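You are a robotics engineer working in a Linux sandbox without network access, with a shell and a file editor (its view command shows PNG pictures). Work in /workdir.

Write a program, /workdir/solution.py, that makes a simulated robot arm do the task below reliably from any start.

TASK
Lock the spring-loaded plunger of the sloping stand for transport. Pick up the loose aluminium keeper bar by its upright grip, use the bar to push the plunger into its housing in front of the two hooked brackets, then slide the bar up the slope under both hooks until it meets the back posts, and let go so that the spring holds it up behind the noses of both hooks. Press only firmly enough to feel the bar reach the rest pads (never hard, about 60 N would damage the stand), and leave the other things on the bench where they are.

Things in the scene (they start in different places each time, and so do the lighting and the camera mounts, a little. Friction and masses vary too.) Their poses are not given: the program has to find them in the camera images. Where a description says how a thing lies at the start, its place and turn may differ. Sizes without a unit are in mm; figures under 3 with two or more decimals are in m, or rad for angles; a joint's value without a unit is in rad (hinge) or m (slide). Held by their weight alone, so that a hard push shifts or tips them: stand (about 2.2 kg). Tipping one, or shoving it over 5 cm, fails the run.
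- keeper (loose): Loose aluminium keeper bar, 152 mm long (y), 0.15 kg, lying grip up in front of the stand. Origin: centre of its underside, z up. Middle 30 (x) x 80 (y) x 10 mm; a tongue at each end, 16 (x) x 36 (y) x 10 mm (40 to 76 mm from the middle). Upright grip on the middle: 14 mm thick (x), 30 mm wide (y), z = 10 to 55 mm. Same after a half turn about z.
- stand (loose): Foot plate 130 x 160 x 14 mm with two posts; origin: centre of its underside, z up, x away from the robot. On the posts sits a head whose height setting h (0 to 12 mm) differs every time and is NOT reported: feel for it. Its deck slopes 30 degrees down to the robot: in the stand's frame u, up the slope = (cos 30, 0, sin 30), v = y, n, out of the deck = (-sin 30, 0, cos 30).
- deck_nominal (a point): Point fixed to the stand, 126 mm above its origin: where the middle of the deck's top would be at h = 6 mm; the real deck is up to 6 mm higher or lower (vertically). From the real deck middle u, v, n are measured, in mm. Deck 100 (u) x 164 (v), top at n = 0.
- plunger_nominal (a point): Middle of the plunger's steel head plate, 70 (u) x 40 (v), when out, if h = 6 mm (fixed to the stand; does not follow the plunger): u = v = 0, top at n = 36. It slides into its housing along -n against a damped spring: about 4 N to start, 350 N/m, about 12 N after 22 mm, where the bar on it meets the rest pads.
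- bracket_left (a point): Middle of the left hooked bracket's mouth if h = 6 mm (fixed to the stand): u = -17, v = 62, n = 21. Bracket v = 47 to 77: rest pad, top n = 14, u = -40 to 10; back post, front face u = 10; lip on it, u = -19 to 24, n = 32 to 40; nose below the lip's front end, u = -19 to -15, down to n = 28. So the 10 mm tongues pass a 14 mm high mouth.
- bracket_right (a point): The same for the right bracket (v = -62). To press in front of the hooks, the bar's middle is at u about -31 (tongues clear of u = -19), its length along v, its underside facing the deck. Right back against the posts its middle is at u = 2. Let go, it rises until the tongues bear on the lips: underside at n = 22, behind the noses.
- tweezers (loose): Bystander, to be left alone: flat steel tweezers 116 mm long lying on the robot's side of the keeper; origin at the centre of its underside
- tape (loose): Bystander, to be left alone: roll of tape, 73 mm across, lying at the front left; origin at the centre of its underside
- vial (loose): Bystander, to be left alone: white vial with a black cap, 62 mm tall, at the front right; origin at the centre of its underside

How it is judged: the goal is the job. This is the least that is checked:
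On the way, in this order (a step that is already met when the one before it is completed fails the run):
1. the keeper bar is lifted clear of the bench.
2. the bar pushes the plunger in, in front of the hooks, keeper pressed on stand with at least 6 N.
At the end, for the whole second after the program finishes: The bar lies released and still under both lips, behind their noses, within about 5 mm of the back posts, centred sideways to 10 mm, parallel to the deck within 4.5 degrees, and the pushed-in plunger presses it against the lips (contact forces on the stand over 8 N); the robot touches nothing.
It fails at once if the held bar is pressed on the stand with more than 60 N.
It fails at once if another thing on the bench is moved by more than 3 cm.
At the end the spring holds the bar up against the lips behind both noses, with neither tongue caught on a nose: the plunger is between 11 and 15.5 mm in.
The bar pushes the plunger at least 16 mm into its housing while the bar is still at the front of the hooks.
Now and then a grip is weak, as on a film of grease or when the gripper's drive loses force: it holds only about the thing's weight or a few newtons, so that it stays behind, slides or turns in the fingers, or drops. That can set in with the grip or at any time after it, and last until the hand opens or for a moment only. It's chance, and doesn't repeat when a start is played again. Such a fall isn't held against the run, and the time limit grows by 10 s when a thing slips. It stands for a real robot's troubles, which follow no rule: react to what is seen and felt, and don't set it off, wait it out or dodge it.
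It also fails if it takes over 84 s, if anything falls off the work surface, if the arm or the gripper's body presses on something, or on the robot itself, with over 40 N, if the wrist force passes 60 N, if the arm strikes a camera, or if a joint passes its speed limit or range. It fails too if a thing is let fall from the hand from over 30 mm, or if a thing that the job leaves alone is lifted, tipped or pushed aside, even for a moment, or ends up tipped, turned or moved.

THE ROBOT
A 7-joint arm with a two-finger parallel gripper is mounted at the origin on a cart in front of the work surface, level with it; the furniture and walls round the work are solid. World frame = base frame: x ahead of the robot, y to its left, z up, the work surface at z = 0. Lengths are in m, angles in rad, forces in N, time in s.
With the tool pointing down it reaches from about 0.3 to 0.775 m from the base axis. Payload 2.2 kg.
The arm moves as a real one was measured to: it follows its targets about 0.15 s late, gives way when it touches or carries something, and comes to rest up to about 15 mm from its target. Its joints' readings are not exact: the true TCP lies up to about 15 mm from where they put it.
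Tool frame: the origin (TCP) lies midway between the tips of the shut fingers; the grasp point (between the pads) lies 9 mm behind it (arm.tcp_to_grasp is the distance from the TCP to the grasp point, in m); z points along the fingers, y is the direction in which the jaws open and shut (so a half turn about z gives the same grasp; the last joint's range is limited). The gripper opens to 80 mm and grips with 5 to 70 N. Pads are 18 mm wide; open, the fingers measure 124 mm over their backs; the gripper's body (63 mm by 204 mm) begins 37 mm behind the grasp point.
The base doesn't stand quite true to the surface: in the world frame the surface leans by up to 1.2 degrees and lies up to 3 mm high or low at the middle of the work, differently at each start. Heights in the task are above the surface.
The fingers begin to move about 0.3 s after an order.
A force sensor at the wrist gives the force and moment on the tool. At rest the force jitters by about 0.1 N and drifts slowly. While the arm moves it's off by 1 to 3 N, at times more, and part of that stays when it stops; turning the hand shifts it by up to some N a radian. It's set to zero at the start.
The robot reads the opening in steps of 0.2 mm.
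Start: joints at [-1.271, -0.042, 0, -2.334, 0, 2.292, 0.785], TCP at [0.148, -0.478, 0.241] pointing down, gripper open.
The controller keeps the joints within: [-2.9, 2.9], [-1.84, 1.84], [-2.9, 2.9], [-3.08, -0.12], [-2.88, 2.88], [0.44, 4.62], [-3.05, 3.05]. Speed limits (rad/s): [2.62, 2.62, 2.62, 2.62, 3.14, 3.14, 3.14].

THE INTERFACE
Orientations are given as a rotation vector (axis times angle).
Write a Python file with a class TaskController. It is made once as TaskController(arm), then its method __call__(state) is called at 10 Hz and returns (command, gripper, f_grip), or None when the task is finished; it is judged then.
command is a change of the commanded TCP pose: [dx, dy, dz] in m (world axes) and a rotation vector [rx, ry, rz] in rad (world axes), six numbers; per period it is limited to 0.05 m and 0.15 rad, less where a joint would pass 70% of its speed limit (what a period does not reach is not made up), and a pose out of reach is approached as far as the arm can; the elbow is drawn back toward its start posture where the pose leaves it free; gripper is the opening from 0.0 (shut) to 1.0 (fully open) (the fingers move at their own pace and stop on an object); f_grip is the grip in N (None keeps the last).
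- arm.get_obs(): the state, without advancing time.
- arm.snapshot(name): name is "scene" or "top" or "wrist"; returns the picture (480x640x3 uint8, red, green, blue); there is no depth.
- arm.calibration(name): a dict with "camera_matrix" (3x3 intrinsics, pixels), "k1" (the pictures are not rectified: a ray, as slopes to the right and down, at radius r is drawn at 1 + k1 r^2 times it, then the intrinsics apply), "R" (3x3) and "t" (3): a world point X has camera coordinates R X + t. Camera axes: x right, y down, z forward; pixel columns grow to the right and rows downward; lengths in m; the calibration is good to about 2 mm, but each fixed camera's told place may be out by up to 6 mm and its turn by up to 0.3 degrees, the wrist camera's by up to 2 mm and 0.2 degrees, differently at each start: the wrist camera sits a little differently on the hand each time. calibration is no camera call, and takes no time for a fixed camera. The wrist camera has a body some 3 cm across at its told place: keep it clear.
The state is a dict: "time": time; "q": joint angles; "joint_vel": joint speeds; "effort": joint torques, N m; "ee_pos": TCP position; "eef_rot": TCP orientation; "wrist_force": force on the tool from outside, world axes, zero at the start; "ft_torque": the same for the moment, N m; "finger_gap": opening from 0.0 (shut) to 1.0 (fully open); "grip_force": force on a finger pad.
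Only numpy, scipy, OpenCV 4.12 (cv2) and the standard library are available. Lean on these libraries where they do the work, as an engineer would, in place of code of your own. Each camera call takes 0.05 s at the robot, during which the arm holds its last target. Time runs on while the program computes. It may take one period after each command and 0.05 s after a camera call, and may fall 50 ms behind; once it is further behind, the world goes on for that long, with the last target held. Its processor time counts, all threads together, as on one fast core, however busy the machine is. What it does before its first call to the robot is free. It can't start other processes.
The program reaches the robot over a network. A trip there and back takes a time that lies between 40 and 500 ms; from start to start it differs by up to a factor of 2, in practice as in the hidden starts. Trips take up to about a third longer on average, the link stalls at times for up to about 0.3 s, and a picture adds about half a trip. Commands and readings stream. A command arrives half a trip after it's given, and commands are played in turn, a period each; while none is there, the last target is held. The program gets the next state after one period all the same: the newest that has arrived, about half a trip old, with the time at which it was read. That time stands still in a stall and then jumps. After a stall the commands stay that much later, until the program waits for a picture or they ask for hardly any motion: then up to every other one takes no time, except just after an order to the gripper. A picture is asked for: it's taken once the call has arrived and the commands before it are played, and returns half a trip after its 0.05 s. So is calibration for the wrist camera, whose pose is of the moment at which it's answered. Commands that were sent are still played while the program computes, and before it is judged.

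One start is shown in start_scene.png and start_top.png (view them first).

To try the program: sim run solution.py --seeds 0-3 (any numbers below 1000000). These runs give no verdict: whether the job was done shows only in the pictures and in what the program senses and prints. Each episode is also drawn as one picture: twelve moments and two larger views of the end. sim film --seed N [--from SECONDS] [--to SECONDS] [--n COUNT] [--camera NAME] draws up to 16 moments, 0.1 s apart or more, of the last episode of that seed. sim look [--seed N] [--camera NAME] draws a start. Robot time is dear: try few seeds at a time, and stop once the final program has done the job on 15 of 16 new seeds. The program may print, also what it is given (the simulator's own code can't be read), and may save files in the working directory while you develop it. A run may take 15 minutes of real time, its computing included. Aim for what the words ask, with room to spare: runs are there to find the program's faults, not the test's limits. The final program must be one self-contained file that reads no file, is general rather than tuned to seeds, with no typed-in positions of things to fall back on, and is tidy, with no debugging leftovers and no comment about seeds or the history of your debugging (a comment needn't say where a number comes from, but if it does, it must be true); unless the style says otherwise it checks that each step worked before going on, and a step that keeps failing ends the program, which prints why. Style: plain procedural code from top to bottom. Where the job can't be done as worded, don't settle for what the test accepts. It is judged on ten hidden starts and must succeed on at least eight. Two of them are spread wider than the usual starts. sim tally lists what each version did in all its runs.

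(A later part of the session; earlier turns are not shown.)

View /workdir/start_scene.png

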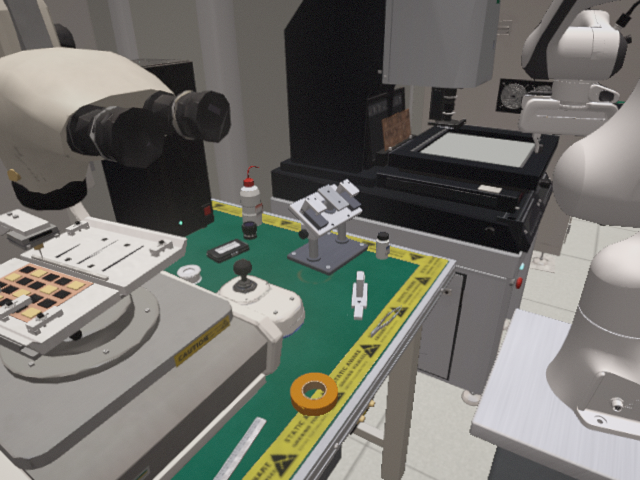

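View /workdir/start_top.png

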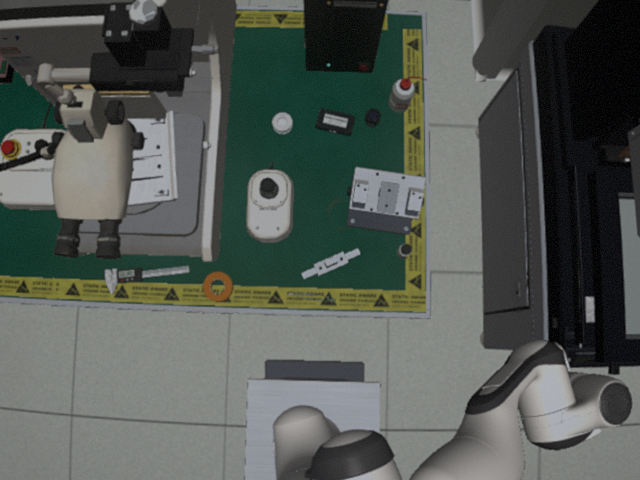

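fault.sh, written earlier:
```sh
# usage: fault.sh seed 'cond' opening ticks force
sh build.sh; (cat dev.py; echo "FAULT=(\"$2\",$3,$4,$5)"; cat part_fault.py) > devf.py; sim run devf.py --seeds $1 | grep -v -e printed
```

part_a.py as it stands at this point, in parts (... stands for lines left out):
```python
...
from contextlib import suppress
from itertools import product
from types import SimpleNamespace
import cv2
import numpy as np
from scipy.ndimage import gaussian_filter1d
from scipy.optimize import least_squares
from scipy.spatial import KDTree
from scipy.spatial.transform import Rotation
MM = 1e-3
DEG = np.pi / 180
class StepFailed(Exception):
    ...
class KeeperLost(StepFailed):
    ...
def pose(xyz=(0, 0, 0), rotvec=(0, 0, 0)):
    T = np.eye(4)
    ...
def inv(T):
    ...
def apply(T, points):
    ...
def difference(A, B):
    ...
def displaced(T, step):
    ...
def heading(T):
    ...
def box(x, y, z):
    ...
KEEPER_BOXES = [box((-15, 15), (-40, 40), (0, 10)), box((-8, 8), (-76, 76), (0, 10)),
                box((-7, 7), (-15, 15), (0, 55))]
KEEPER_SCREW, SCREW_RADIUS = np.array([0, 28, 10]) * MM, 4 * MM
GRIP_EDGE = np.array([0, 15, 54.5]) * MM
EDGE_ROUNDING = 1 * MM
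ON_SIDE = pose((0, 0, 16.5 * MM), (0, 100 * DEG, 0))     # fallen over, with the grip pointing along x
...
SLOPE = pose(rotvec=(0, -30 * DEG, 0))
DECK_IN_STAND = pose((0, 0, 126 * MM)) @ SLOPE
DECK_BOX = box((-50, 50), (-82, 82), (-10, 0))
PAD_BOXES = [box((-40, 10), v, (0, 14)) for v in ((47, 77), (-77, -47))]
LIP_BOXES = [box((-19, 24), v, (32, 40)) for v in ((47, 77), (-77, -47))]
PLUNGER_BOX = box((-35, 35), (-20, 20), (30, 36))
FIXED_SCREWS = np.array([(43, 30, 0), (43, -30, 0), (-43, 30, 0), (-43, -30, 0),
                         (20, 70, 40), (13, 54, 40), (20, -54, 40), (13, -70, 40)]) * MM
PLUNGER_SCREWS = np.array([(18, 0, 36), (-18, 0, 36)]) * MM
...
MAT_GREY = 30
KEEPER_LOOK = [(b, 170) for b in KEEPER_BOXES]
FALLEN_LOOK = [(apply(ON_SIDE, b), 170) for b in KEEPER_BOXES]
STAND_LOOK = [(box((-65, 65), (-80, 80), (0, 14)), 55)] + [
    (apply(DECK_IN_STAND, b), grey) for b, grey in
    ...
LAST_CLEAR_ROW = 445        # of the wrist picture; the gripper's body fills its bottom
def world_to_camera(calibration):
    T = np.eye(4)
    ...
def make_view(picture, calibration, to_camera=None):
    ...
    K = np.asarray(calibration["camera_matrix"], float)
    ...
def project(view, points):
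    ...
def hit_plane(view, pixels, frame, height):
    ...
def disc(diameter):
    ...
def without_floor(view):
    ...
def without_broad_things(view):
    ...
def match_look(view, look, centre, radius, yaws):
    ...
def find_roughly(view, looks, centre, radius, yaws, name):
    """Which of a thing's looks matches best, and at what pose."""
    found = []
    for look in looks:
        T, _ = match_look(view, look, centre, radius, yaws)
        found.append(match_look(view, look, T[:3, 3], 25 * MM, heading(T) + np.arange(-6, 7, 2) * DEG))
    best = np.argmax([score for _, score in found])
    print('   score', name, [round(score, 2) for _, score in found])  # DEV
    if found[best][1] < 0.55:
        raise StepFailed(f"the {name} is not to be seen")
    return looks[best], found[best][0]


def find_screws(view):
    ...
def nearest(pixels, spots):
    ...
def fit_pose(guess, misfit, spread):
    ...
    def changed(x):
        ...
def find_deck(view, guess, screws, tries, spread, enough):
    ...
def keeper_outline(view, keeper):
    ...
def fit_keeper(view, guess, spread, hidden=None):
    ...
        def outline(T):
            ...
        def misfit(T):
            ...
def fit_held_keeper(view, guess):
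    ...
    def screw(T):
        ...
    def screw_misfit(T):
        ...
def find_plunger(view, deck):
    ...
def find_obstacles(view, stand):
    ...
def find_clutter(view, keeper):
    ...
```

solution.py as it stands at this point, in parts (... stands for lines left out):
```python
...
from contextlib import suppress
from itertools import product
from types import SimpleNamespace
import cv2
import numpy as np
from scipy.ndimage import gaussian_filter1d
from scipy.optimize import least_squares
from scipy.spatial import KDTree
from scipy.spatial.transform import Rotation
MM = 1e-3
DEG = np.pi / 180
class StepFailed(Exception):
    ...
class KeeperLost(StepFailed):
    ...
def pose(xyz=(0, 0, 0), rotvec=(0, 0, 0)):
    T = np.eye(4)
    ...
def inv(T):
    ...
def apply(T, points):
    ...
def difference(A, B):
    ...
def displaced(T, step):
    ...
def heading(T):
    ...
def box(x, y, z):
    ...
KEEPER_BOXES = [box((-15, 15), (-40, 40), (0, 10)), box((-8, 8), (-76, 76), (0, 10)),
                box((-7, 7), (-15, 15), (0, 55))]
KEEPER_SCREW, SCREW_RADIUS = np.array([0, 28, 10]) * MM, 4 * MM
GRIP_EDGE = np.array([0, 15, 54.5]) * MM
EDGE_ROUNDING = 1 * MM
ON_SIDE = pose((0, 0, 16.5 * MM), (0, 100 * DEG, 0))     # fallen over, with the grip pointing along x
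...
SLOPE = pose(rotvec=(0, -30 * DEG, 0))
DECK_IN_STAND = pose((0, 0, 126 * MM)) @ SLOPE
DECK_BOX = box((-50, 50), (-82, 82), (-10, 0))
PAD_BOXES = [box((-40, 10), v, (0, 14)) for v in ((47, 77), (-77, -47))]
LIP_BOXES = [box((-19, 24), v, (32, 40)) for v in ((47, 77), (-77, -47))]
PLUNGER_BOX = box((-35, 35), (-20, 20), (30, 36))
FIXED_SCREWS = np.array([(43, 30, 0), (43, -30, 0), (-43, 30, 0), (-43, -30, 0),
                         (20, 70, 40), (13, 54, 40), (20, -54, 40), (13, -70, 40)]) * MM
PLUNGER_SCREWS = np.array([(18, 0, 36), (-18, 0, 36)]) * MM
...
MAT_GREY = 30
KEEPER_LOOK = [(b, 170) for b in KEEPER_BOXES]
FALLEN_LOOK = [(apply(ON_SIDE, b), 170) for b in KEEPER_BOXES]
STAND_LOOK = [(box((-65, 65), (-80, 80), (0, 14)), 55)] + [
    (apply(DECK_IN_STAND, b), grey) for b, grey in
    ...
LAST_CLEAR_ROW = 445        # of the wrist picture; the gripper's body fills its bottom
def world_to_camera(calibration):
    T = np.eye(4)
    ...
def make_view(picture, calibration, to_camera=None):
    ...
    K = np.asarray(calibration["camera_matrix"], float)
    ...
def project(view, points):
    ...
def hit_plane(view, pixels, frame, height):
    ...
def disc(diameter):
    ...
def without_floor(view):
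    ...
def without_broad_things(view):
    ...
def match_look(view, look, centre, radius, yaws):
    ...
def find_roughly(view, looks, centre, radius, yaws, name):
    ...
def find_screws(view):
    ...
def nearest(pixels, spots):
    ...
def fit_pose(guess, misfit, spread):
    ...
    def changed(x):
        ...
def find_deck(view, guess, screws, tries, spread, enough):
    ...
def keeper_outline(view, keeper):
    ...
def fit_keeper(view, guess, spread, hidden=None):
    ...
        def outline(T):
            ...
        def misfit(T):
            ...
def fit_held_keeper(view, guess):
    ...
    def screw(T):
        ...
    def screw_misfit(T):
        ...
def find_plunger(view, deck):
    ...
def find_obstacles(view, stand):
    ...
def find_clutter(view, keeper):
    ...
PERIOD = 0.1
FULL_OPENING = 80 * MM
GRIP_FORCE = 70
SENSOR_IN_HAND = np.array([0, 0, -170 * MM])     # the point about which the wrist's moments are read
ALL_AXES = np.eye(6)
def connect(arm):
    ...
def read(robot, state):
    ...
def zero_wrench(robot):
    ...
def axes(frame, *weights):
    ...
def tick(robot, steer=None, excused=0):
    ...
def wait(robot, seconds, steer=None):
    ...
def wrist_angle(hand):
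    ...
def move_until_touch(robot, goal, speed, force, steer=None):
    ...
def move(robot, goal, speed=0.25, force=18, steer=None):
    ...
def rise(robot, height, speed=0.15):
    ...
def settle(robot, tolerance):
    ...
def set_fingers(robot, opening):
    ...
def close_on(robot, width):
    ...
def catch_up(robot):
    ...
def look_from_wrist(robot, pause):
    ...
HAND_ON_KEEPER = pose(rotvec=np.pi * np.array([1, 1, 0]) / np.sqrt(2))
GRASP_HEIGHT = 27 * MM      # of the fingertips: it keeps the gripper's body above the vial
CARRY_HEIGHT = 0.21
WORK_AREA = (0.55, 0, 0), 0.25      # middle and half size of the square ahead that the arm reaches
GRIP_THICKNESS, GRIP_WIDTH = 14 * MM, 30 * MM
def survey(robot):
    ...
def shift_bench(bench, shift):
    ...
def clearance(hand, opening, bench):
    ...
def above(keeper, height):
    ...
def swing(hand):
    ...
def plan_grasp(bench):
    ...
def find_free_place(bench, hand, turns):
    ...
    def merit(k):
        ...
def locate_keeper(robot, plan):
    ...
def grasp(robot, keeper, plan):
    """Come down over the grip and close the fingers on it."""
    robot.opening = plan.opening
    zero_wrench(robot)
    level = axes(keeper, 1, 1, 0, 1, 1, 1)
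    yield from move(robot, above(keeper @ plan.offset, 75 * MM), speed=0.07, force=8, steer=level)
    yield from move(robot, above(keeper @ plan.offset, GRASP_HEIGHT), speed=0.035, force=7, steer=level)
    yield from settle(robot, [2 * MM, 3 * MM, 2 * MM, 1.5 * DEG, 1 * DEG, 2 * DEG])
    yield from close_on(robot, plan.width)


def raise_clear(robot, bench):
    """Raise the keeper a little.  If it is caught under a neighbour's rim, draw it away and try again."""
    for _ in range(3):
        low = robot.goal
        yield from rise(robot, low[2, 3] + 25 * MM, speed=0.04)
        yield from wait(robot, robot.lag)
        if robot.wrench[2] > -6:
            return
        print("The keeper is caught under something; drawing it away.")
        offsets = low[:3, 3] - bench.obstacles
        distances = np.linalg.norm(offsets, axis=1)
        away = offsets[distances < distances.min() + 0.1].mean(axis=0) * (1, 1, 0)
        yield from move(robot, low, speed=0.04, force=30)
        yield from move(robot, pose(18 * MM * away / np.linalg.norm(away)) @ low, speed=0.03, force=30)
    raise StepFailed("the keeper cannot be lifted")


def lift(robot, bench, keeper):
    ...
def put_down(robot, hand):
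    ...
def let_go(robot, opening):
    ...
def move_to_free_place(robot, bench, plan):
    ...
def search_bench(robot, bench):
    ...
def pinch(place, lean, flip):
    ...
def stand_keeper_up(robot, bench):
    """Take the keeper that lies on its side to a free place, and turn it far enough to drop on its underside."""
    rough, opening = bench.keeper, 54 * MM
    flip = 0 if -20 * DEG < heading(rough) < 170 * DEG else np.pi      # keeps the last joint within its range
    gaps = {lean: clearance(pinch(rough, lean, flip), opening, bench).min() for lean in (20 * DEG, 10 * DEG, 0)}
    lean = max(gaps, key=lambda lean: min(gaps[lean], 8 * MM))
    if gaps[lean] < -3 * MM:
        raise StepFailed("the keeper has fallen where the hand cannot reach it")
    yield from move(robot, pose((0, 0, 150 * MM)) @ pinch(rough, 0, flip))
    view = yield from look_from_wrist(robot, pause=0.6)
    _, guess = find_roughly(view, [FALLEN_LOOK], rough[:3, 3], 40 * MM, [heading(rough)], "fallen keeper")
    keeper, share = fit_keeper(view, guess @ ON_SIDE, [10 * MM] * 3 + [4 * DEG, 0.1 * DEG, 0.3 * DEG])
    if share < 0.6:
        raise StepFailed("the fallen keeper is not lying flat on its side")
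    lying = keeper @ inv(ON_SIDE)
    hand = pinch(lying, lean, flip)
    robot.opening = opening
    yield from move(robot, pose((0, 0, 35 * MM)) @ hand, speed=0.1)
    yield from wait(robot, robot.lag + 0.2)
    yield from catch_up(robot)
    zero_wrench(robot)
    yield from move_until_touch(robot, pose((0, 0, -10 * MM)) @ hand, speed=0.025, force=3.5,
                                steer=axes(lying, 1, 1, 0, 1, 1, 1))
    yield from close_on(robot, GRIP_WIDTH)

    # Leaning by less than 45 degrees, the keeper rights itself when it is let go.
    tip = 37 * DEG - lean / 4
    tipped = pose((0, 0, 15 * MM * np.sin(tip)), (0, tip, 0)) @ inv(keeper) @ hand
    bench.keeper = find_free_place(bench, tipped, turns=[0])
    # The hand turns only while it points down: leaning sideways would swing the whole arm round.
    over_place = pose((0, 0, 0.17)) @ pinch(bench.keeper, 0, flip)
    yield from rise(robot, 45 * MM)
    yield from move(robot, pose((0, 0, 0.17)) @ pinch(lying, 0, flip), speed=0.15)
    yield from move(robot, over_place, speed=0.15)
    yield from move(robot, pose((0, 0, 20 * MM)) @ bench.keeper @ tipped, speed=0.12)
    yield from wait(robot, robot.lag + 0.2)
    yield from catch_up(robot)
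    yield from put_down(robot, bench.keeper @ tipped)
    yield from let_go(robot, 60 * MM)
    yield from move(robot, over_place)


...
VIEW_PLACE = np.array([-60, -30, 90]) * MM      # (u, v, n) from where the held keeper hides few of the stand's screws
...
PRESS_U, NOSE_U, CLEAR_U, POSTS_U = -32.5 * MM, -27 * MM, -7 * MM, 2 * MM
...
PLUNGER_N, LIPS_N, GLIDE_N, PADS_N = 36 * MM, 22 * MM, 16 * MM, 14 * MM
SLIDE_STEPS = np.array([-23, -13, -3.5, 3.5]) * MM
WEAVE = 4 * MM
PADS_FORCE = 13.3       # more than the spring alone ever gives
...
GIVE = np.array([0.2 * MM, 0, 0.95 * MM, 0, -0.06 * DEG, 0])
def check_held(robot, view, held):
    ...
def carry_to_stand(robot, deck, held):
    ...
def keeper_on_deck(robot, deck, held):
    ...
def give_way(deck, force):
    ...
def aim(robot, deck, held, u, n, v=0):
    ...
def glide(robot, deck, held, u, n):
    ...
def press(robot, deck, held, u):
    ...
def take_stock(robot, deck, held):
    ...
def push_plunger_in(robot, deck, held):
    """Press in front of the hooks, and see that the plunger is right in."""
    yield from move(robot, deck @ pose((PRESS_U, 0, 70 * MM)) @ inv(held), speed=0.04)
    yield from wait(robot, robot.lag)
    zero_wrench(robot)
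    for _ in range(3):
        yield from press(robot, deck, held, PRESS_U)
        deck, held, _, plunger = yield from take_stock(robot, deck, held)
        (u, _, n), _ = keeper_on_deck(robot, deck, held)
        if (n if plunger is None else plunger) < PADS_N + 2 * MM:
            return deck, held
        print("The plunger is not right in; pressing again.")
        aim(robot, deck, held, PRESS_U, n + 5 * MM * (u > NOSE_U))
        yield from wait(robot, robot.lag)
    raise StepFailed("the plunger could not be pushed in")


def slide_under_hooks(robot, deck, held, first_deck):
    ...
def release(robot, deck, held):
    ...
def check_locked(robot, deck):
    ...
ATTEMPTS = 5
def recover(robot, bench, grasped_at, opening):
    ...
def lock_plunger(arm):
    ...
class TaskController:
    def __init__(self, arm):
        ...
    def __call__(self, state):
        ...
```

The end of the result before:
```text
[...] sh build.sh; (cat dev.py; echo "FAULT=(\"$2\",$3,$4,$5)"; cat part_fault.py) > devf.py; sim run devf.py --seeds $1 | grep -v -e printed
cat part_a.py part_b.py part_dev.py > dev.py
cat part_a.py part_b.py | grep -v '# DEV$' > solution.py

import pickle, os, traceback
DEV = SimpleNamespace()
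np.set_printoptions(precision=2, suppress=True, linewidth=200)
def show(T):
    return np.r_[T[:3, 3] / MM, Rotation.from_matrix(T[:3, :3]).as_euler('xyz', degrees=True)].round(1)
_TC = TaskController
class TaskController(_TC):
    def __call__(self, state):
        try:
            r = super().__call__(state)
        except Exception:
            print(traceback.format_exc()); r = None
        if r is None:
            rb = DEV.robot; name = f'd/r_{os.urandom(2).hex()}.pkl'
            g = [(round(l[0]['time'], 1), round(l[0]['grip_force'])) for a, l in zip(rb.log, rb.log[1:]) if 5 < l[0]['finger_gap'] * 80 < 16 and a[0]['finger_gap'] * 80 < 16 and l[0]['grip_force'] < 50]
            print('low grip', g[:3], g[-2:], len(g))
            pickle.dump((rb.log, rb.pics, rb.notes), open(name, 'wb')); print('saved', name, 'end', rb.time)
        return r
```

```bash
cd /workdir && sed -n 975,1040p solution.py; awk 'length>120' solution.py; python3 -m pyflakes solution.py; grep -n "# DEV" part_a.py part_b.py; cat part_fault.py
```

```text

ATTEMPTS = 5


def recover(robot, bench, grasped_at, opening):
    """Get the keeper standing on the bench again, and its rough pose into bench.keeper."""
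    robot.push = np.zeros(6)
    if robot.holding:
        with suppress(KeeperLost):
            yield from put_down(robot, grasped_at)
    if grasped_at is not None and robot.hand[2, 3] < grasped_at[2, 3] + 45 * MM:
        yield from let_go(robot, opening)
        return
    look, bench.keeper = yield from search_bench(robot, bench)
    if look is FALLEN_LOOK:
        yield from stand_keeper_up(robot, bench)


def lock_plunger(arm):
    robot = connect(arm)
    bench = survey(robot)
    for attempt in range(1, ATTEMPTS + 1):
        plan = plan_grasp(bench)
        grasped_at = first_deck = None
        try:
            keeper = yield from locate_keeper(robot, plan)
            if attempt == 1:
                shift_bench(bench, keeper[:3, 3] - plan.keeper[:3, 3])
            yield from grasp(robot, keeper, plan)
            bench.keeper, grasped_at = keeper @ pose(plan.offset[:3, 3]), robot.goal
            if plan.crosswise:
                yield from move_to_free_place(robot, bench, plan)
                continue
            held = yield from lift(robot, bench, keeper)
            first_deck, held = yield from carry_to_stand(robot, bench.stand @ DECK_IN_STAND, held)
            deck, held = yield from push_plunger_in(robot, first_deck, held)
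            deck, held = yield from slide_under_hooks(robot, deck, held, first_deck)
            break
        except StepFailed as failure:
            # The steps at the stand have made their own tries; only a lost keeper is worth a new start there.
            if attempt == ATTEMPTS or robot.holding and first_deck is not None:
                raise
            print(f"Starting again: {failure}.")
        yield from recover(robot, bench, grasped_at, plan.opening)
    else:
        raise StepFailed("there is no room to take the keeper by its grip")
    yield from release(robot, deck, held)
    yield from check_locked(robot, deck)


class TaskController:
    def __init__(self, arm):
        self.job, self.started = lock_plunger(arm), False

    def __call__(self, state):
        try:
            command = self.job.send(state if self.started else None)
        except StopIteration:
            return None
        except StepFailed as failure:
            print(f"Stopped: {failure}.")
            return None
        self.started = True
        return command
part_a.py:182:    print('   score', name, [round(score, 2) for _, score in found])  # DEV
part_a.py:310:    view.dev = (edges[clear], outline(keeper), misfit(keeper))  # DEV
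part_b.py:22:    robot.log, robot.pics, robot.notes = [], [], {}  # DEV
part_b.py:23:    print('lag', round(robot.lag, 2))  # DEV
part_b.py:33:    robot.state, robot.time = state, state["time"]  # DEV
part_b.py:63:    robot.log.append((robot.state, robot.goal, robot.sent, robot.bias.copy(), robot.push.copy(), robot.wrench[:3]))  # DEV
part_b.py:114:    print(f'  {robot.time:.1f} settled', (to_hand @ difference(robot.goal, robot.hand) * np.r_[[1e3] * 3, [1 / DEG] * 3]).round(1))  # DEV
part_b.py:139:        print('   CATCH UP', behind)  # DEV
part_b.py:150:    _c = robot.hand_to_camera @ inv(robot.hand); robot.pics.append((picture, {**robot.calibration, "R": _c[:3, :3], "t": _c[:3, 3]}, robot.state))  # DEV
part_b.py:167:    robot.pics.append((np.uint8(np.dstack([view.white] * 3)), robot.arm.calibration("top"), robot.state))  # DEV
part_b.py:220:    b = min(plans, key=lambda plan: plan.cost); print('  grasp clearance', (clearance(above(b.keeper @ b.offset, GRASP_HEIGHT), b.opening, bench) / MM).round(), 'shift', round(np.linalg.norm(b.offset[:3, 3]) / MM), 'CROSS' * b.crosswise, 'yaw', round(wrist_angle(b.keeper @ b.offset @ HAND_ON_KEEPER) / DEG))  # DEV
part_b.py:240:    _b = max(candidates[:150], key=merit); print('  free place', show(places[_b])[[0, 1, 5]], 'room', round(rooms[_b] / MM), 'gaps', [round(clearance(T, 55 * MM, bench).min() / MM) for T in (places[_b] @ hand, above(places[_b], GRASP_HEIGHT))])  # DEV
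part_b.py:253:    print(f'  {robot.time:.1f} keeper', show(keeper), 'share', round(share, 2), 'vs top', show(inv(rough) @ keeper))  # DEV
part_b.py:298:    print(f'  {robot.time:.1f} held', show(inv(held) @ inv(HAND_ON_KEEPER)), 'change', show(inv(expected) @ seen)[:4], 'then', show(inv(seen) @ exact), 'share', round(share, 2), 'grip', round(robot.state['grip_force']))  # DEV
part_b.py:362:    print(f'  {robot.time:.1f} fallen', show(keeper @ inv(ON_SIDE)), 'share', round(share, 2), 'lean', round(lean / DEG), gaps[lean])  # DEV
part_b.py:414:    DEV.change = show(inv(held) @ seen)[:4]  # DEV
part_b.py:436:    print(f'  {robot.time:.1f} deck', show(found), 'vs guess', show(inv(deck) @ found), 'held', DEV.change)  # DEV
part_b.py:493:    print(f'  {robot.time:.1f} pads', show(inv(deck) @ robot.hand @ held), force.round(1), 'n', round(n / MM, 1))  # DEV
part_b.py:504:    _old = deck  # DEV
part_b.py:518:    print(f'  {robot.time:.1f} stand', show(SLOPE @ inv(_old) @ deck @ inv(SLOPE))[[0, 1, 5]], 'bar', show(keeper), 'F', (force @ deck[:3, :3]).round(1), 'felt', round(felt_roll / DEG, 1), 'pl', plunger and round(plunger / MM, 1), 'held', DEV.change)  # DEV
part_b.py:580:    print(f'  {robot.time:.1f} lips', show(inv(deck) @ robot.hand @ held), keeper_on_deck(robot, deck, held)[1].round(1))  # DEV
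part_b.py:621:    DEV.robot = robot  # DEV
part_b.py:637:            robot.notes.update(deck=first_deck, held=held)  # DEV
part_b.py:646:            print('   at', robot.time)  # DEV

_TC2 = TaskController
class TaskController(_TC2):
    """Test harness: loosens the fingers once, at a chosen moment."""
    left = None
    def __call__(self, state):
        r = super().__call__(state)
        if r is None: return r
        names, g = [], self.job
        while g is not None and hasattr(g, 'gi_code'):
            names.append(g.gi_code.co_name); g = g.gi_yieldfrom
        rb = DEV.robot
        if self.left is None and eval(FAULT[0]):
            self.left = FAULT[2]; print('   >>> FAULT', rb.time, names)
        if self.left and r[1] > 0: self.left = 0
        if self.left:
            self.left -= 1
            return r[0], FAULT[1] / 80, FAULT[3]
        return r
```

```bash
cd /workdir && sed -i 's/if found\[best\]\[1\] < 0.55:/if found[best][1] < 0.45:/' part_a.py && sh fault.sh 17 "'carry_to_stand' in names and 'rise' not in names and rb.goal[0,3]>0.54" 25 5 70
```

```text
seed 17: ran (57.92 s, 1.78 s of it while the program computed)
  peaks (forces smoothed over 0.04 s; joint_speed as a share of its limit): {'wrist_N': 13.36, 'joint_speed': 0.49}
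    lag 0.42
       score stand [0.95]
       score keeper [0.94]
      grasp clearance [44. 44. 28. 57. 99.] shift 0 CROSS yaw 152
       score keeper [0.85]
      5.9 keeper [491.4 -23.4   6.7   0.5  -1.3 -27.6] share 0.95 vs top [12.8  0.1  6.7  0.5 -1.3  0.4]
      8.7 settled [ 1.1 -0.1  0.9 -0.1  0.1  0.4]
      free place [ 436.6   37.7 -175.1] room 50 gaps [40, 28]
      grasp clearance [ 44.  36.  28. 101.  72.] shift 0  yaw 95
       score keeper [0.9]
      23.0 keeper [436.2  38.8   8.6   1.2   0.    7.1] share 0.98 vs top [-0.4  1.1  1.9  1.2  0.   2.1]
      25.9 settled [ 0.2 -0.9  1.3  0.2 -0.   0.5]
      28.5 held [-0.  -0.1 28.5  0.2  0.   0. ] change [ 0.2  1.1 -2.8 -0.5] then [ 0.   0.4  1.3 -0.3 -0.1 -0.1] share 0.88 grip 70
      32.8 deck [617.9 -92.7 136.8   1.  -30.8   0.4] vs guess [-0.9  3.3  5.2  0.2 -0.8 -1.4] held [-0.1 -0.2 -0.6 -0. ]
      40.0 pads [-28.1  -1.9  11.1  -0.2  -0.2   0.3] [-0.   0.4 13.5] n 9.8
      40.7 stand [5.  0.3 0.4] bar [-32.2  -2.   13.6  -0.3  -0.1  -0.6] F [ 1.3  0.1 11.1] felt -0.2 pl 13.8 held [-0.  -0.2 -0.7  0.1]
      43.4 stand [ 0.3  0.3 -0.1] bar [-22.4  -2.3  17.   -0.3  -0.2   0.1] F [-1.2 -0.4  9.2] felt -0.3 pl 16.4 held [-0.1 -0.2 -1.2  0. ]
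      46.1 stand [-0.1  0.1 -0. ] bar [-12.2   0.2  16.9   0.1   0.   -0. ] F [-1.2 -0.5  9.5] felt 0.0 pl 16.5 held [ 0.  -0.4 -0.9 -0.2]
      49.0 stand [-0.1  0.  -0.1] bar [-1.6 -1.2 15.9  0.1  0.1  0. ] F [-1.5 -0.3  9.7] felt 0.1 pl 15.7 held [-0.  -0.4 -0.9 -0.1]
      50.8 stand [2.7 0.4 0.1] bar [ 2.  -0.5 17.6  0.  -0.  -0. ] F [-1.5 -0.9  9.1] felt 0.1 pl 17.4 held [-0.  -0.3 -0.6 -0.3]
      52.7 lips [ 3.6 -0.3 21.   0.2 -0.3 -0.2] [ 1.8 -1.7 -3.9]
    Locked: the keeper is 0.3 mm from the posts and 0.5 mm off centre, the plunger 14.3 mm in.
    low grip [(53.2, 0)] [(53.2, 0)] 1
    saved d/r_d640.pkl end 56.4583
seed 17 drawn, picture: /workdir/pics/film_40_17.png
1 run
```

```bash
cd /workdir && sh fault.sh 9 "'carry_to_stand' in names and 'rise' in names and rb.goal[2,3]>0.13" 25 5 70
```

```text
seed 9: ran (101.4 s, 2.26 s of it while the program computed)
  peaks (forces smoothed over 0.04 s; joint_speed as a share of its limit): {'wrist_N': 13.54, 'joint_speed': 0.71}
    lag 0.47
       score stand [0.94]
       score keeper [0.96]
      grasp clearance [127. 122.  74. 130.  82.] shift 0  yaw 70
       score keeper [0.93]
      4.7 keeper [442.4 -65.8   7.5   0.4  -0.  -20.4] share 0.97 vs top [ 2.  -5.4  7.5  0.4 -0.   0.1]
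      7.6 settled [ 0.1 -1.4  1.4  0.   0.   0.9]
      10.6 held [ 0.  -0.4 28.3 -0.4  0.   0. ] change [ 1.1  2.  -2.2 -1.7] then [ 0.1  0.1  0.5 -0.3 -0.   0.1] share 0.89 grip 70
       >>> FAULT 11.2167 ['lock_plunger', 'carry_to_stand', 'rise', 'move', 'move_until_touch', 'tick']
    Starting again: the grip has gone weak.
       at 12.2417
       score fallen keeper [0.76, 0.86]
       score fallen keeper [0.85]
      18.2 fallen [499.4 -79.3  11.   -0.3  11.5 -20.6] share 0.96 lean 0 0.003070924568544159
      free place [429.3  25.    3.3] room 45 gaps [45, 28]
       CATCH UP [-0.01  0.03 -0.03  0.04 -0.24 -0.02]
      grasp clearance [ 58.  50.  28. 114.  76.] shift 0  yaw 93
       CATCH UP [ 0.    0.05 -0.01  0.22  0.01  0.03]
       score keeper [0.88]
      41.9 keeper [421.8 -23.6   6.9   0.6   0.   -1.1] share 0.95 vs top [-10.3 -48.1  -0.6   0.6   0.   -4.4]
      45.0 settled [-0.9  0.2  0.1  0.1 -0.1 -0.1]
      48.0 held [ 0.   0.2 26.5  0.5  0.   0. ] change [  0.8   3.2 -22.1  -0.7] then [-0.   0.2  0.9 -0.3  0.1 -0. ] share 0.91 grip 4
    Starting again: the grip was too weak to lift the keeper.
       at 48.0083
      grasp clearance [101.  95.  64. 126.  83.] shift 0  yaw 89
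       score keeper [0.89]
      53.1 keeper [423.9 -24.7   7.3   0.3   0.    0.3] share 0.97 vs top [ 2.1 -1.1  0.4 -0.3  0.   1.4]
      56.1 settled [ 1.6 -2.6 -0.1  0.2  0.5 -0. ]
      59.1 held [-0.  -1.6 27.  -0.5  0.   0. ] change [  1.    1.3 -22.2  -0.9] then [ 0.   0.3  1.5 -0.5  0.1  0. ] share 0.89 grip 6
    Starting again: the grip was too weak to lift the keeper.
       at 59.125
      grasp clearance [101.  94.  63. 126.  83.] shift 0  yaw 90
       score keeper [0.9]
      64.1 keeper [425.4 -24.8   7.5   0.3   0.    0.5] share 0.96 vs top [ 1.5 -0.   0.1 -0.   0.   0.2]
      67.1 settled [-0.8 -2.4 -0.1  0.2 -0.  -0.2]
      70.0 held [ 0.   0.8 26.9  0.1  0.   0. ] change [ 1.   1.2 -2.7 -1.3] then [-0.   0.2  0.9 -0.4  0.1  0. ] share 0.88 grip 70
      74.4 deck [664.8 -99.3 131.3  -0.5 -29.8  -1.5] vs guess [-1.3  4.  -1.8 -0.2  0.2  0.5] held [-0.1 -0.  -0.3  0.3]
      81.9 pads [-31.5  -0.7  13.1  -0.2  -0.1   0.1] [-1.5  0.7 13.4] n 9.2
      82.8 stand [1.5 0.9 0.7] bar [-31.1  -1.6  14.   -0.4  -0.3  -0.7] F [-2.4  0.6 11.3] felt 0.3 pl 13.9 held [-0.  -0.2 -0.1 -0.1]
      85.7 stand [-0.   0.2 -0. ] bar [-20.2  -0.9  17.    0.1  -0.4  -0.1] F [-1.8 -1.2  9.5] felt 0.4 pl 16.5 held [-0.1 -0.2 -0.4 -0.4]
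      88.2 stand [-0.  -0.1 -0. ] bar [-12.4   2.3  16.1   0.1   0.2   0. ] F [-2.   1.2 10. ] felt 0.1 pl 15.9 held [ 0.1 -0.1  0.2 -0.6]
      91.1 stand [ 0.  0. -0.] bar [-2.9 -1.1 15.9 -0.   0.  -0.1] F [-1.9  0.3 10. ] felt 0.3 pl 15.7 held [-0.  -0.1  0.2 -0.6]
      93.7 stand [1.  0.1 0.3] bar [ 2.  -0.7 17.1 -0.2  0.2  0. ] F [-3.2 -0.7  8.9] felt 0.2 pl 16.9 held [ 0.  -0.1  0.1 -0.6]
      95.7 lips [ 2.  -0.7 21.1 -0.2  0.1  0.2] [-2.5 -1.   7.8]
    Locked: the keeper is 0.1 mm from the posts and 0.5 mm off centre, the plunger 14.2 mm in.
    low grip [(11.8, 0), (12.5, 0), (13.3, 0)] [(61.3, 0), (96.3, 33)] 75
    saved d/r_dd75.pkl end 99.8
seed 9 drawn, picture: /workdir/pics/film_41_9.png
1 run
```

```bash
cd /workdir && python3 -c "
import pickle,numpy as np
np.set_printoptions(precision=2,suppress=True,linewidth=200)
log,pics,notes=pickle.load(open('d/r_dd75.pkl','rb'))
for l in log[::5]:
    s=l[0]
    if 17<s['time']<43: print(round(s['time'],1),np.array(s['q']),np.array(s['ee_pos'])*1000, l[1][:3,3]*1000, round(s['grip_force']))
for l in log:
    s=l[0]
    if 45<s['time']<48 or 56<s['time']<59: print(round(s['time'],1),round(s['finger_gap']*80,1), round(s['grip_force']),end=' | ')
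"; sim film --seed 9 --from 18 --to 42 --n 16
```

```text
17.1 [-0.14  0.14 -0.02 -2.26 -0.02  2.39  0.55] [526.69 -89.48 188.12] [528.83 -90.83 161.52] 0
17.6 [-0.12  0.19 -0.05 -2.27 -0.01  2.46  0.91] [526.61 -92.17 162.27] [528.83 -90.83 161.52] 0
18.6 [-0.12  0.19 -0.05 -2.27 -0.01  2.46  0.94] [526.86 -92.19 162.02] [528.05 -90.4  131.13] 0
19.1 [-0.12  0.25 -0.05 -2.27 -0.    2.47  0.94] [519.57 -90.63 134.79] [526.3  -89.42  62.62] 0
19.6 [-0.13  0.43 -0.04 -2.18  0.02  2.47  0.94] [519.16 -90.12  66.06] [525.83 -89.16  44.3 ] 0
20.1 [-0.14  0.5  -0.03 -2.14  0.02  2.47  0.94] [524.48 -91.    43.01] [525.83 -89.16  44.3 ] 0
20.6 [-0.15  0.5  -0.02 -2.13  0.02  2.47  0.94] [524.74 -90.74  43.1 ] [525.83 -89.16  35.81] 0
21.1 [-0.16  0.52 -0.01 -2.13  0.04  2.47  0.94] [524.35 -90.02  37.7 ] [525.83 -89.16  18.07] 0
21.6 [-0.18  0.57  0.   -2.1   0.05  2.47  0.94] [525.33 -89.29  19.95] [525.83 -89.16   2.63] 0
22.1 [-0.18  0.61  0.01 -2.07  0.05  2.46  0.94] [526.28 -89.08   6.74] [526.21 -89.05   6.6 ] 3
22.6 [-0.19  0.61  0.01 -2.06  0.05  2.45  0.94] [527.54 -89.34   7.53] [526.21 -89.05   6.6 ] 0
23.1 [-0.19  0.61  0.01 -2.06  0.05  2.45  0.94] [528.63 -90.54   7.14] [526.21 -89.05   6.6 ] 70
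23.9 [-0.19  0.61  0.01 -2.06  0.05  2.45  0.94] [528.63 -90.54   7.14] [526.21 -89.05  41.01] 70
24.4 [-0.2   0.57  0.02 -2.06  0.05  2.41  0.94] [531.61 -92.01  27.93] [526.05 -89.1  101.  ] 70
24.9 [-0.2   0.46  0.02 -2.06  0.05  2.3   0.94] [536.39 -92.33  84.23] [525.83 -89.16 179.3 ] 70
25.4 [-0.2   0.28  0.02 -2.06  0.05  2.12  0.94] [532.58 -90.86 176.17] [485.83 -21.65 180.59] 70
25.9 [-0.17  0.16  0.1  -2.25  0.05  2.23  0.85] [499.06 -27.65 172.22] [457.21  26.64 181.25] 70
26.4 [-0.09 -0.02  0.14 -2.49  0.05  2.42  0.76] [456.13  28.33 178.56] [456.93  26.62 172.67] 70
26.9 [-0.08 -0.02  0.13 -2.54  0.05  2.53  0.75] [457.3   25.94 169.73] [456.34  26.59 154.79] 70
27.4 [-0.05 -0.02  0.11 -2.66  0.1   2.8   0.71] [455.23  26.8  153.14] [455.57  26.54 131.33] 70
27.9 [-0.02  0.03  0.19 -2.75  0.61  3.14  0.31] [452.68  28.71 136.32] [454.73  26.5  106.  ] 70
28.4 [-0.14  0.11  0.35 -2.57  1.66  3.21 -0.74] [461.52   0.52 136.25] [453.96  26.45  82.54] 70
28.9 [ 0.3   0.18 -0.21 -2.45  2.59  3.07 -1.73] [456.95  -3.69 111.52] [453.37  26.42  64.66] 70
29.4 [ 0.55  0.21 -0.5  -2.53  2.83  2.81 -1.97] [460.48  -3.28  93.91] [453.09  26.4   56.09] 70
29.9 [ 0.89  0.28 -0.82 -2.6   2.86  2.63 -1.93] [459.41  -1.68  86.94] [453.08  26.4   55.82] 70
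30.4 [ 0.94  0.31 -0.86 -2.6   2.86  2.62 -1.91] [460.32  -2.41  85.25] [453.08  26.4   55.82] 70
30.9 [ 1.11  0.43 -0.98 -2.68  2.86  2.48 -1.72] [435.51  -8.84  62.91] [453.08  26.4   55.82] 70
31.4 [ 1.29  0.69 -1.07 -2.66  2.86  2.4  -1.5 ] [445.26 -12.05  52.12] [453.08  26.4   48.04] 70
31.9 [ 1.33  0.75 -1.08 -2.67  2.86  2.36 -1.4 ] [444.85 -11.34  50.35] [453.08  26.4   30.5 ] 70
32.4 [ 1.39  0.91 -1.07 -2.66  2.86  2.31 -1.27] [446.53 -15.55  38.41] [453.08  26.4   25.82] 70
32.9 [ 1.34  0.9  -1.05 -2.65  2.86  2.31 -1.28] [449.3  -19.54  32.26] [453.08  26.4   25.82] 70
33.4 [ 1.34  0.89 -1.05 -2.65  2.86  2.31 -1.29] [450.02 -18.8   33.27] [453.08  26.4   25.82] 0
33.8 [ 1.34  0.89 -1.05 -2.65  2.86  2.31 -1.29] [450.02 -18.8   33.27] [453.08  26.4   32.05] 0
34.3 [ 1.34  0.89 -1.05 -2.65  2.86  2.31 -1.29] [450.06 -18.66  33.32] [453.08  26.4  110.  ] 0
34.9 [ 1.54  0.72 -1.34 -2.69  2.7   2.45 -1.3 ] [461.52 -19.82 116.07] [453.29  26.41 113.57] 0
35.4 [ 1.56  0.65 -1.38 -2.7   2.62  2.5  -1.3 ] [451.93 -18.34 118.93] [453.82  26.44 122.85] 0
35.8 [ 1.56  0.56 -1.4  -2.65  2.38  2.65 -1.17] [452.94 -18.16 127.24] [454.57  26.49 135.73] 0
36.4 [ 1.52  0.36 -1.35 -2.62  1.83  2.9  -0.76] [451.4  -21.57 139.14] [455.4   26.53 150.1 ] 0
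36.9 [ 1.68  0.23 -1.58 -2.65  1.07  2.85 -0.12] [458.72 -15.91 155.79] [456.2   26.58 163.83] 0
37.4 [ 1.68  0.39 -1.64 -2.57  0.81  2.54  0.12] [457.68 -12.95 167.56] [456.83  26.62 174.81] 0
37.9 [ 1.58  0.42 -1.61 -2.46  0.59  2.3   0.26] [456.25 -17.6  179.97] [457.19  26.64 180.91] 0
38.4 [ 1.46  0.39 -1.51 -2.37  0.44  2.17  0.36] [456.48 -20.29 184.91] [454.92  26.51 179.13] 0
38.9 [ 1.39  0.3  -1.44 -2.35  0.31  2.15  0.43] [455.21 -21.31 185.96] [444.48  25.9  168.29] 0
39.4 [ 1.33  0.13 -1.34 -2.4  -0.01  2.21  0.28] [444.84 -23.38 179.41] [433.19  25.24 156.58] 0
39.9 [ 1.13 -0.05 -1.13 -2.52 -0.33  2.36 -0.12] [433.92 -22.25 165.88] [429.27  25.01 152.52] 0
40.3 [ 0.95 -0.09 -0.96 -2.6  -0.43  2.47 -0.43] [427.67 -20.75 159.77] [429.27  25.01 152.52] 0
41.4 [ 0.7  -0.09 -0.72 -2.61 -0.42  2.49 -0.48] [426.69 -21.36 163.2 ] [429.27  25.01 152.52] 0
41.9 [ 0.72 -0.06 -0.68 -2.62 -0.02  2.55 -0.78] [426.01  23.68 151.65] [429.12  24.04 151.13] 0
42.4 [ 0.61 -0.06 -0.57 -2.62 -0.01  2.55 -0.79] [426.86  22.26 152.46] [425.54   0.31 117.23] 0
42.9 [ 0.51  0.03 -0.5  -2.64  0.06  2.66 -0.86] [425.     1.71 123.16] [421.96 -23.43  83.33] 0
45.0 36.0 0 | 45.1 36.0 0 | 45.2 36.0 0 | 45.3 36.0 0 | 45.4 36.0 0 | 45.5 36.0 0 | 45.6 36.0 0 | 45.7 29.1 0 | 45.8 19.6 0 | 45.9 13.6 70 | 46.0 13.6 70 | 46.1 13.9 9 | 46.2 13.9 4 | 46.3 13.9 4 | 46.4 13.9 4 | 46.5 13.9 4 | 46.6 13.9 4 | 46.7 13.9 4 | 46.8 13.9 4 | 46.9 13.9 4 | 47.0 13.9 4 | 47.1 13.9 4 | 47.2 13.9 4 | 47.3 13.9 4 | 47.4 13.9 4 | 56.1 36.0 0 | 56.2 36.0 0 | 56.3 36.0 0 | 56.4 36.0 0 | 56.5 36.0 0 | 56.5 36.0 0 | 56.7 36.0 0 | 56.8 29.1 0 | 56.9 22.0 1 | 57.0 13.6 70 | 57.1 13.6 70 | 57.2 13.9 9 | 57.3 13.9 6 | 57.4 13.9 6 | 57.5 13.9 6 | 57.6 13.9 6 | 57.6 13.9 6 | 57.6 13.9 6 | 57.9 13.9 6 | 58.0 13.9 6 | 58.1 13.9 6 | 58.1 13.9 6 | 58.3 13.9 6 | 58.4 13.9 6 | 58.5 13.9 6 | picture: /workdir/pics/part_1_9.png
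```

```bash
cd /workdir && cat > t20.py <<'E'
import numpy as np
from solution import *
np.set_printoptions(precision=2,suppress=True,linewidth=200)
a=[0,0,0,.0825,-.0825,0,.088];d=[.333,0,.316,0,.384,0,0];al=np.array([0,-1,1,1,-1,1,1])*np.pi/2
def fk(q):
    T=np.eye(4);Ts=[]
    for i in range(7):
        T=T@pose((0,0,0),(al[i],0,0))@pose((a[i],0,0))@pose((0,0,d[i]),(0,0,q[i]));Ts.append(T)
    E=T@pose((0,0,.107+.1124),(0,0,-np.pi/4))
    J=np.array([np.r_[np.cross(t[:3,2],E[:3,3]-t[:3,3]),t[:3,2]] for t in Ts]).T
    return E,J
q0=np.array([-1.271,-0.042,0,-2.334,0,2.292,0.785]);print(fk(q0)[0][:3,3])
def go(q,A,B,n,k=0.02):
    r=difference(B,A);vm=0;Q=[]
    for s in np.linspace(0,1,n):
        G=displaced(A,r*s*s*(3-2*s));qq=q.copy()
        for _ in range(4):
            E,J=fk(q);P=J.T@np.linalg.inv(J@J.T+1e-4*np.eye(6));q=q+P@difference(G,E)
        q=q+(np.eye(7)-P@J)@(q0-q)*k
        vm=max(vm,np.abs(q-qq).max()*10);Q.append(q)
    return q,vm,np.array(Q)
for xy in [(0.43,0.02),(0.40,-0.1),(0.47,0.12)]:
  for turn in [0,45,-45,65,-65,90,-90]:
    place=pose((*xy,0),(0,0,np.arctan2(xy[1],xy[0])+turn*DEG))
    flip=0 if -40*DEG<heading(place)<140*DEG else np.pi
    hand=pinch(np.eye(4),0,flip);tip=37*DEG
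    tipped=pose((0,0,15*MM*np.sin(tip)),(0,tip,0))@inv(ON_SIDE)@hand
    over=pose((0,0,.17))@place@hand
    q=np.array([-.08,0,.13,-2.5,.05,2.5,.75]);q,_,_=go(q,fk(q)[0],over,30)
    q,vm,Q=go(q,over,pose((0,0,.02))@place@tipped,37)
    print(xy,turn,q,round(vm,2))
E
python3 t20.py
```

```text
[ 0.15 -0.48  0.24]
(0.43, 0.02) 0 [ 0.3   0.96 -0.22 -2.63  0.03  4.67  1.  ] 5.62
(0.43, 0.02) 45 [-0.58  0.43  0.36 -2.58  1.99  2.24 -2.26] 1.62
(0.43, 0.02) -45 [-0.21  0.44  0.47 -2.61 -2.09  1.95  0.55] 1.79
(0.43, 0.02) 65 [-0.71  0.49  0.43 -2.48  1.49  2.24 -2.11] 1.03
(0.43, 0.02) -65 [-0.11  0.5   0.45 -2.49 -1.69  1.87  0.54] 1.22
(0.43, 0.02) 90 [-0.77  0.59  0.48 -2.33  0.92  2.13 -1.93] 0.64
(0.43, 0.02) -90 [-0.04  0.58  0.41 -2.29 -1.27  1.75  0.54] 0.82
(0.4, -0.1) 0 [-0.32  0.96  0.07 -2.67 -0.01  4.72  0.72] 3.37
(0.4, -0.1) 45 [-0.67  0.38  0.14 -2.63  2.01  2.15 -2.25] 1.67
(0.4, -0.1) -45 [-0.41  0.41  0.4  -2.65 -2.08  1.97  0.59] 1.86
(0.4, -0.1) 65 [-0.77  0.43  0.2  -2.53  1.55  2.13 -2.15] 1.09
(0.4, -0.1) -65 [-0.32  0.46  0.38 -2.53 -1.67  1.9   0.57] 1.23
(0.4, -0.1) 90 [-0.85  0.52  0.27 -2.37  1.03  2.04 -2.02] 0.7
(0.4, -0.1) -90 [-0.25  0.54  0.33 -2.35 -1.23  1.8   0.55] 0.79
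(0.47, 0.12) 0 [ 0.47  0.93 -0.21 -2.51  0.01  4.52  0.98] 3.24
(0.47, 0.12) 45 [-1.3   1.41  1.05 -2.59 -0.06  3.41 -0.98] 1.09
(0.47, 0.12) -45 [ 0.02  0.5   0.41 -2.46 -2.1   2.    3.61] 1.44
(0.47, 0.12) 65 [-1.13  1.04  1.07 -2.41  0.8   2.81 -1.69] 0.87
(0.47, 0.12) -65 [ 0.11  0.56  0.41 -2.34 -1.7   1.88  0.45] 1.0
(0.47, 0.12) 90 [-0.88  0.87  0.83 -2.21  0.54  2.31 -1.63] 0.53
(0.47, 0.12) -90 [ 0.17  0.66  0.38 -2.13 -1.28  1.72  0.45] 0.72
```

```bash
cd /workdir && python3 - <<'E'
s=open('part_b.py').read()
old='''    yield from close_on(robot, plan.width)


def raise_clear'''
new='''    for _ in range(3):
        yield from close_on(robot, plan.width)
        if not robot.weak_grip:
            return
        print("The grip is weak; gripping anew.")
        yield from set_fingers(robot, plan.opening)
    raise StepFailed("the fingers do not grip firmly")


def raise_clear'''
assert old in s; s=s.replace(old,new)
s=s.replace('"""Come down over the grip and close the fingers on it."""','"""Come down over the grip and close the fingers firmly on it."""')
old=s[s.index("    flip = 0 if -20 * DEG"):s.index("    lean = max(gaps")]
new='''    # Where the last joint's range asks for it the hand is flipped; it must then lean, to keep the camera off the bench.
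    flip, leans = (0, (20, 10, 0)) if -90 * DEG < wrist_angle(rough) < 190 * DEG else (np.pi, (20,))
    gaps = {lean: clearance(pinch(rough, lean, flip), opening, bench).min() for lean in np.radians(leans)}
'''
s=s.replace(old,new)
old=s[s.index("    bench.keeper = find_free_place(bench, tipped"):s.index("    over_place = ")]
new='''    # The hand turns while it points down and then tips sideways: tipping outwards would put the wrist in line.
    bench.keeper = find_free_place(bench, tipped, turns=[np.pi / 2, -np.pi / 2])
'''
s=s.replace(old,new)
open('part_b.py','w').write(s)
E
sed -n 340,392p part_b.py; sh fault.sh 9 "'carry_to_stand' in names and 'rise' in names and rb.goal[2,3]>0.13" 25 5 70
```

```text
def search_bench(robot, bench):
    """Look over the bench for a keeper that fell; returns its look and its rough pose."""
    robot.opening = FULL_OPENING
    yield from rise(robot, CARRY_HEIGHT)
    middle = apply(bench.stand, (-0.13, 0, 0))
    yield from move(robot, above(pose(middle + (0, 20 * MM, 0)), 0.3))
    view = yield from look_from_wrist(robot, pause=0.6)
    return find_roughly(view, [KEEPER_LOOK, FALLEN_LOOK], middle, 0.22, np.arange(0, 360, 10) * DEG, "fallen keeper")


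def pinch(place, lean, flip):
    """The hand's pose across the width of a fallen keeper's grip, leaning towards the grip's free end."""
    pads = pose((28 * MM + 24 * MM * np.sin(lean), 0, 12 * MM), (0, lean, 0))
    return place @ pads @ pose((0, 0, -8 * MM), (0, 0, flip)) @ pose(rotvec=(np.pi, 0, 0))


def stand_keeper_up(robot, bench):
    """Take the keeper that lies on its side to a free place, and turn it far enough to drop on its underside."""
    rough, opening = bench.keeper, 54 * MM
    # Where the last joint's range asks for it the hand is flipped; it must then lean, to keep the camera off the bench.
    flip, leans = (0, (20, 10, 0)) if -90 * DEG < wrist_angle(rough) < 190 * DEG else (np.pi, (20,))
    gaps = {lean: clearance(pinch(rough, lean, flip), opening, bench).min() for lean in np.radians(leans)}
    lean = max(gaps, key=lambda lean: min(gaps[lean], 8 * MM))
    if gaps[lean] < -3 * MM:
        raise StepFailed("the keeper has fallen where the hand cannot reach it")
    yield from move(robot, pose((0, 0, 150 * MM)) @ pinch(rough, 0, flip))
    view = yield from look_from_wrist(robot, pause=0.6)
    _, guess = find_roughly(view, [FALLEN_LOOK], rough[:3, 3], 40 * MM, [heading(rough)], "fallen keeper")
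    keeper, share = fit_keeper(view, guess @ ON_SIDE, [10 * MM] * 3 + [4 * DEG, 0.1 * DEG, 0.3 * DEG])
    print(f'  {robot.time:.1f} fallen', show(keeper @ inv(ON_SIDE)), 'share', round(share, 2), 'lean', round(lean / DEG), gaps[lean])  # DEV
    if share < 0.6:
        raise StepFailed("the fallen keeper is not lying flat on its side")
    lying = keeper @ inv(ON_SIDE)
    hand = pinch(lying, lean, flip)
    robot.opening = opening
    yield from move(robot, pose((0, 0, 35 * MM)) @ hand, speed=0.1)
    yield from wait(robot, robot.lag + 0.2)
    yield from catch_up(robot)
    zero_wrench(robot)
    yield from move_until_touch(robot, pose((0, 0, -10 * MM)) @ hand, speed=0.025, force=3.5,
                                steer=axes(lying, 1, 1, 0, 1, 1, 1))
    yield from close_on(robot, GRIP_WIDTH)

    # Leaning by less than 45 degrees, the keeper rights itself when it is let go.
    tip = 37 * DEG - lean / 4
    tipped = pose((0, 0, 15 * MM * np.sin(tip)), (0, tip, 0)) @ inv(keeper) @ hand
    # The hand turns while it points down and then tips sideways: tipping outwards would put the wrist in line.
    bench.keeper = find_free_place(bench, tipped, turns=[np.pi / 2, -np.pi / 2])
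    over_place = pose((0, 0, 0.17)) @ pinch(bench.keeper, 0, flip)
    yield from rise(robot, 45 * MM)
    yield from move(robot, pose((0, 0, 0.17)) @ pinch(lying, 0, flip), speed=0.15)
    yield from move(robot, over_place, speed=0.15)
    yield from move(robot, pose((0, 0, 20 * MM)) @ bench.keeper @ tipped, speed=0.12)
seed 9: ran (79.48 s, 1.85 s of it while the program computed)
  peaks (forces smoothed over 0.04 s; joint_speed as a share of its limit): {'wrist_N': 20.74, 'joint_speed': 0.44}
    lag 0.47
       score stand [0.94]
       score keeper [0.96]
      grasp clearance [127. 122.  74. 130.  82.] shift 0  yaw 70
       score keeper [0.93]
      4.7 keeper [442.4 -65.8   7.4   0.3  -0.  -20.4] share 0.97 vs top [ 2.  -5.5  7.4  0.3 -0.   0.1]
      7.5 settled [ 0.2 -1.4  1.4  0.   0.   1. ]
      10.5 held [ 0.  -0.5 28.3 -0.4  0.   0. ] change [ 1.   2.1 -2.  -1.6] then [ 0.1  0.1  0.6 -0.4 -0.1  0.1] share 0.89 grip 70
       >>> FAULT 11.1167 ['lock_plunger', 'carry_to_stand', 'rise', 'move', 'move_until_touch', 'tick']
    Starting again: the grip has gone weak.
       at 12.1167
       score fallen keeper [0.76, 0.86]
       score fallen keeper [0.85]
      18.3 fallen [496.3 -78.3  11.   -0.   11.6 -25.8] share 0.98 lean 0 0.008563178219787998
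      free place [486.4 -57.   83.3] room 36 gaps [18, 35]
      grasp clearance [ 93.  84.  35. 100.  45.] shift 0  yaw -7
       score keeper [0.89]
      41.9 keeper [489.4 -47.3   6.2   0.8   0.  -97.7] share 0.98 vs top [-10.    1.8  -1.3   0.8   0.   -1. ]
      44.9 settled [-0.   0.8  1.4  0.5 -0.2 -0.6]
      47.9 held [ 0.   0.4 28.6  0.2  0.   0. ] change [ 1.3 -1.1 -1.1 -1.1] then [-0.1  0.2  0.7 -0.5 -0.  -0.1] share 0.91 grip 70
      53.2 deck [664.9 -99.2 131.6  -0.6 -29.9  -1.5] vs guess [-1.   4.1 -1.5 -0.3  0.1  0.5] held [-0.1  0.  -0.3  0.4]
      59.7 pads [-32.7  -0.   14.2  -0.2   0.2   0. ] [-1.9  1.9 13.5] n 14.6
      60.8 stand [0.5 0.8 0.7] bar [-31.4  -1.2  14.   -0.5  -0.1  -0.6] F [-1.6  1.4 13. ] felt 0.4 pl 13.8 held [-0.  -0.1  0.1 -0.1]
      63.7 stand [0.3 0.2 0.1] bar [-20.4  -2.3  16.   -0.2  -0.7  -0.1] F [-1.7 -1.3 10.2] felt 0.3 pl 15.4 held [-0.1 -0.1 -0.3 -0.2]
      66.3 stand [-0.1 -0.2 -0. ] bar [-12.2   2.2  15.7   0.1   0.1   0.1] F [-1.8  1.2  9.9] felt 0.3 pl 15.5 held [ 0.1 -0.1 -0.3 -0.3]
      69.2 stand [ 0.  0. -0.] bar [-3.4 -1.  16.3 -0.1  0.1 -0.1] F [-1.9  0.4  9.7] felt 0.2 pl 16.1 held [-0.  -0.1 -0.1 -0.5]
      71.8 stand [1.1 0.1 0.2] bar [ 2.  -0.5 18.  -0.1  0.2  0. ] F [-3.2 -0.7  8.8] felt 0.3 pl 17.7 held [ 0.  -0.1 -0.2 -0.4]
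      73.9 lips [ 2.  -0.6 22.1 -0.1  0.1  0.1] [-0.1 -1.   0.9]
    Locked: the keeper is 0.1 mm from the posts and 0.3 mm off centre, the plunger 14.2 mm in.
    low grip [(11.7, 0), (13.2, 0), (74.5, 33)] [(13.2, 0), (74.5, 33)] 3
    saved d/r_10a2.pkl end 77.9333
seed 9 drawn, picture: /workdir/pics/film_42_9.png
1 run
```

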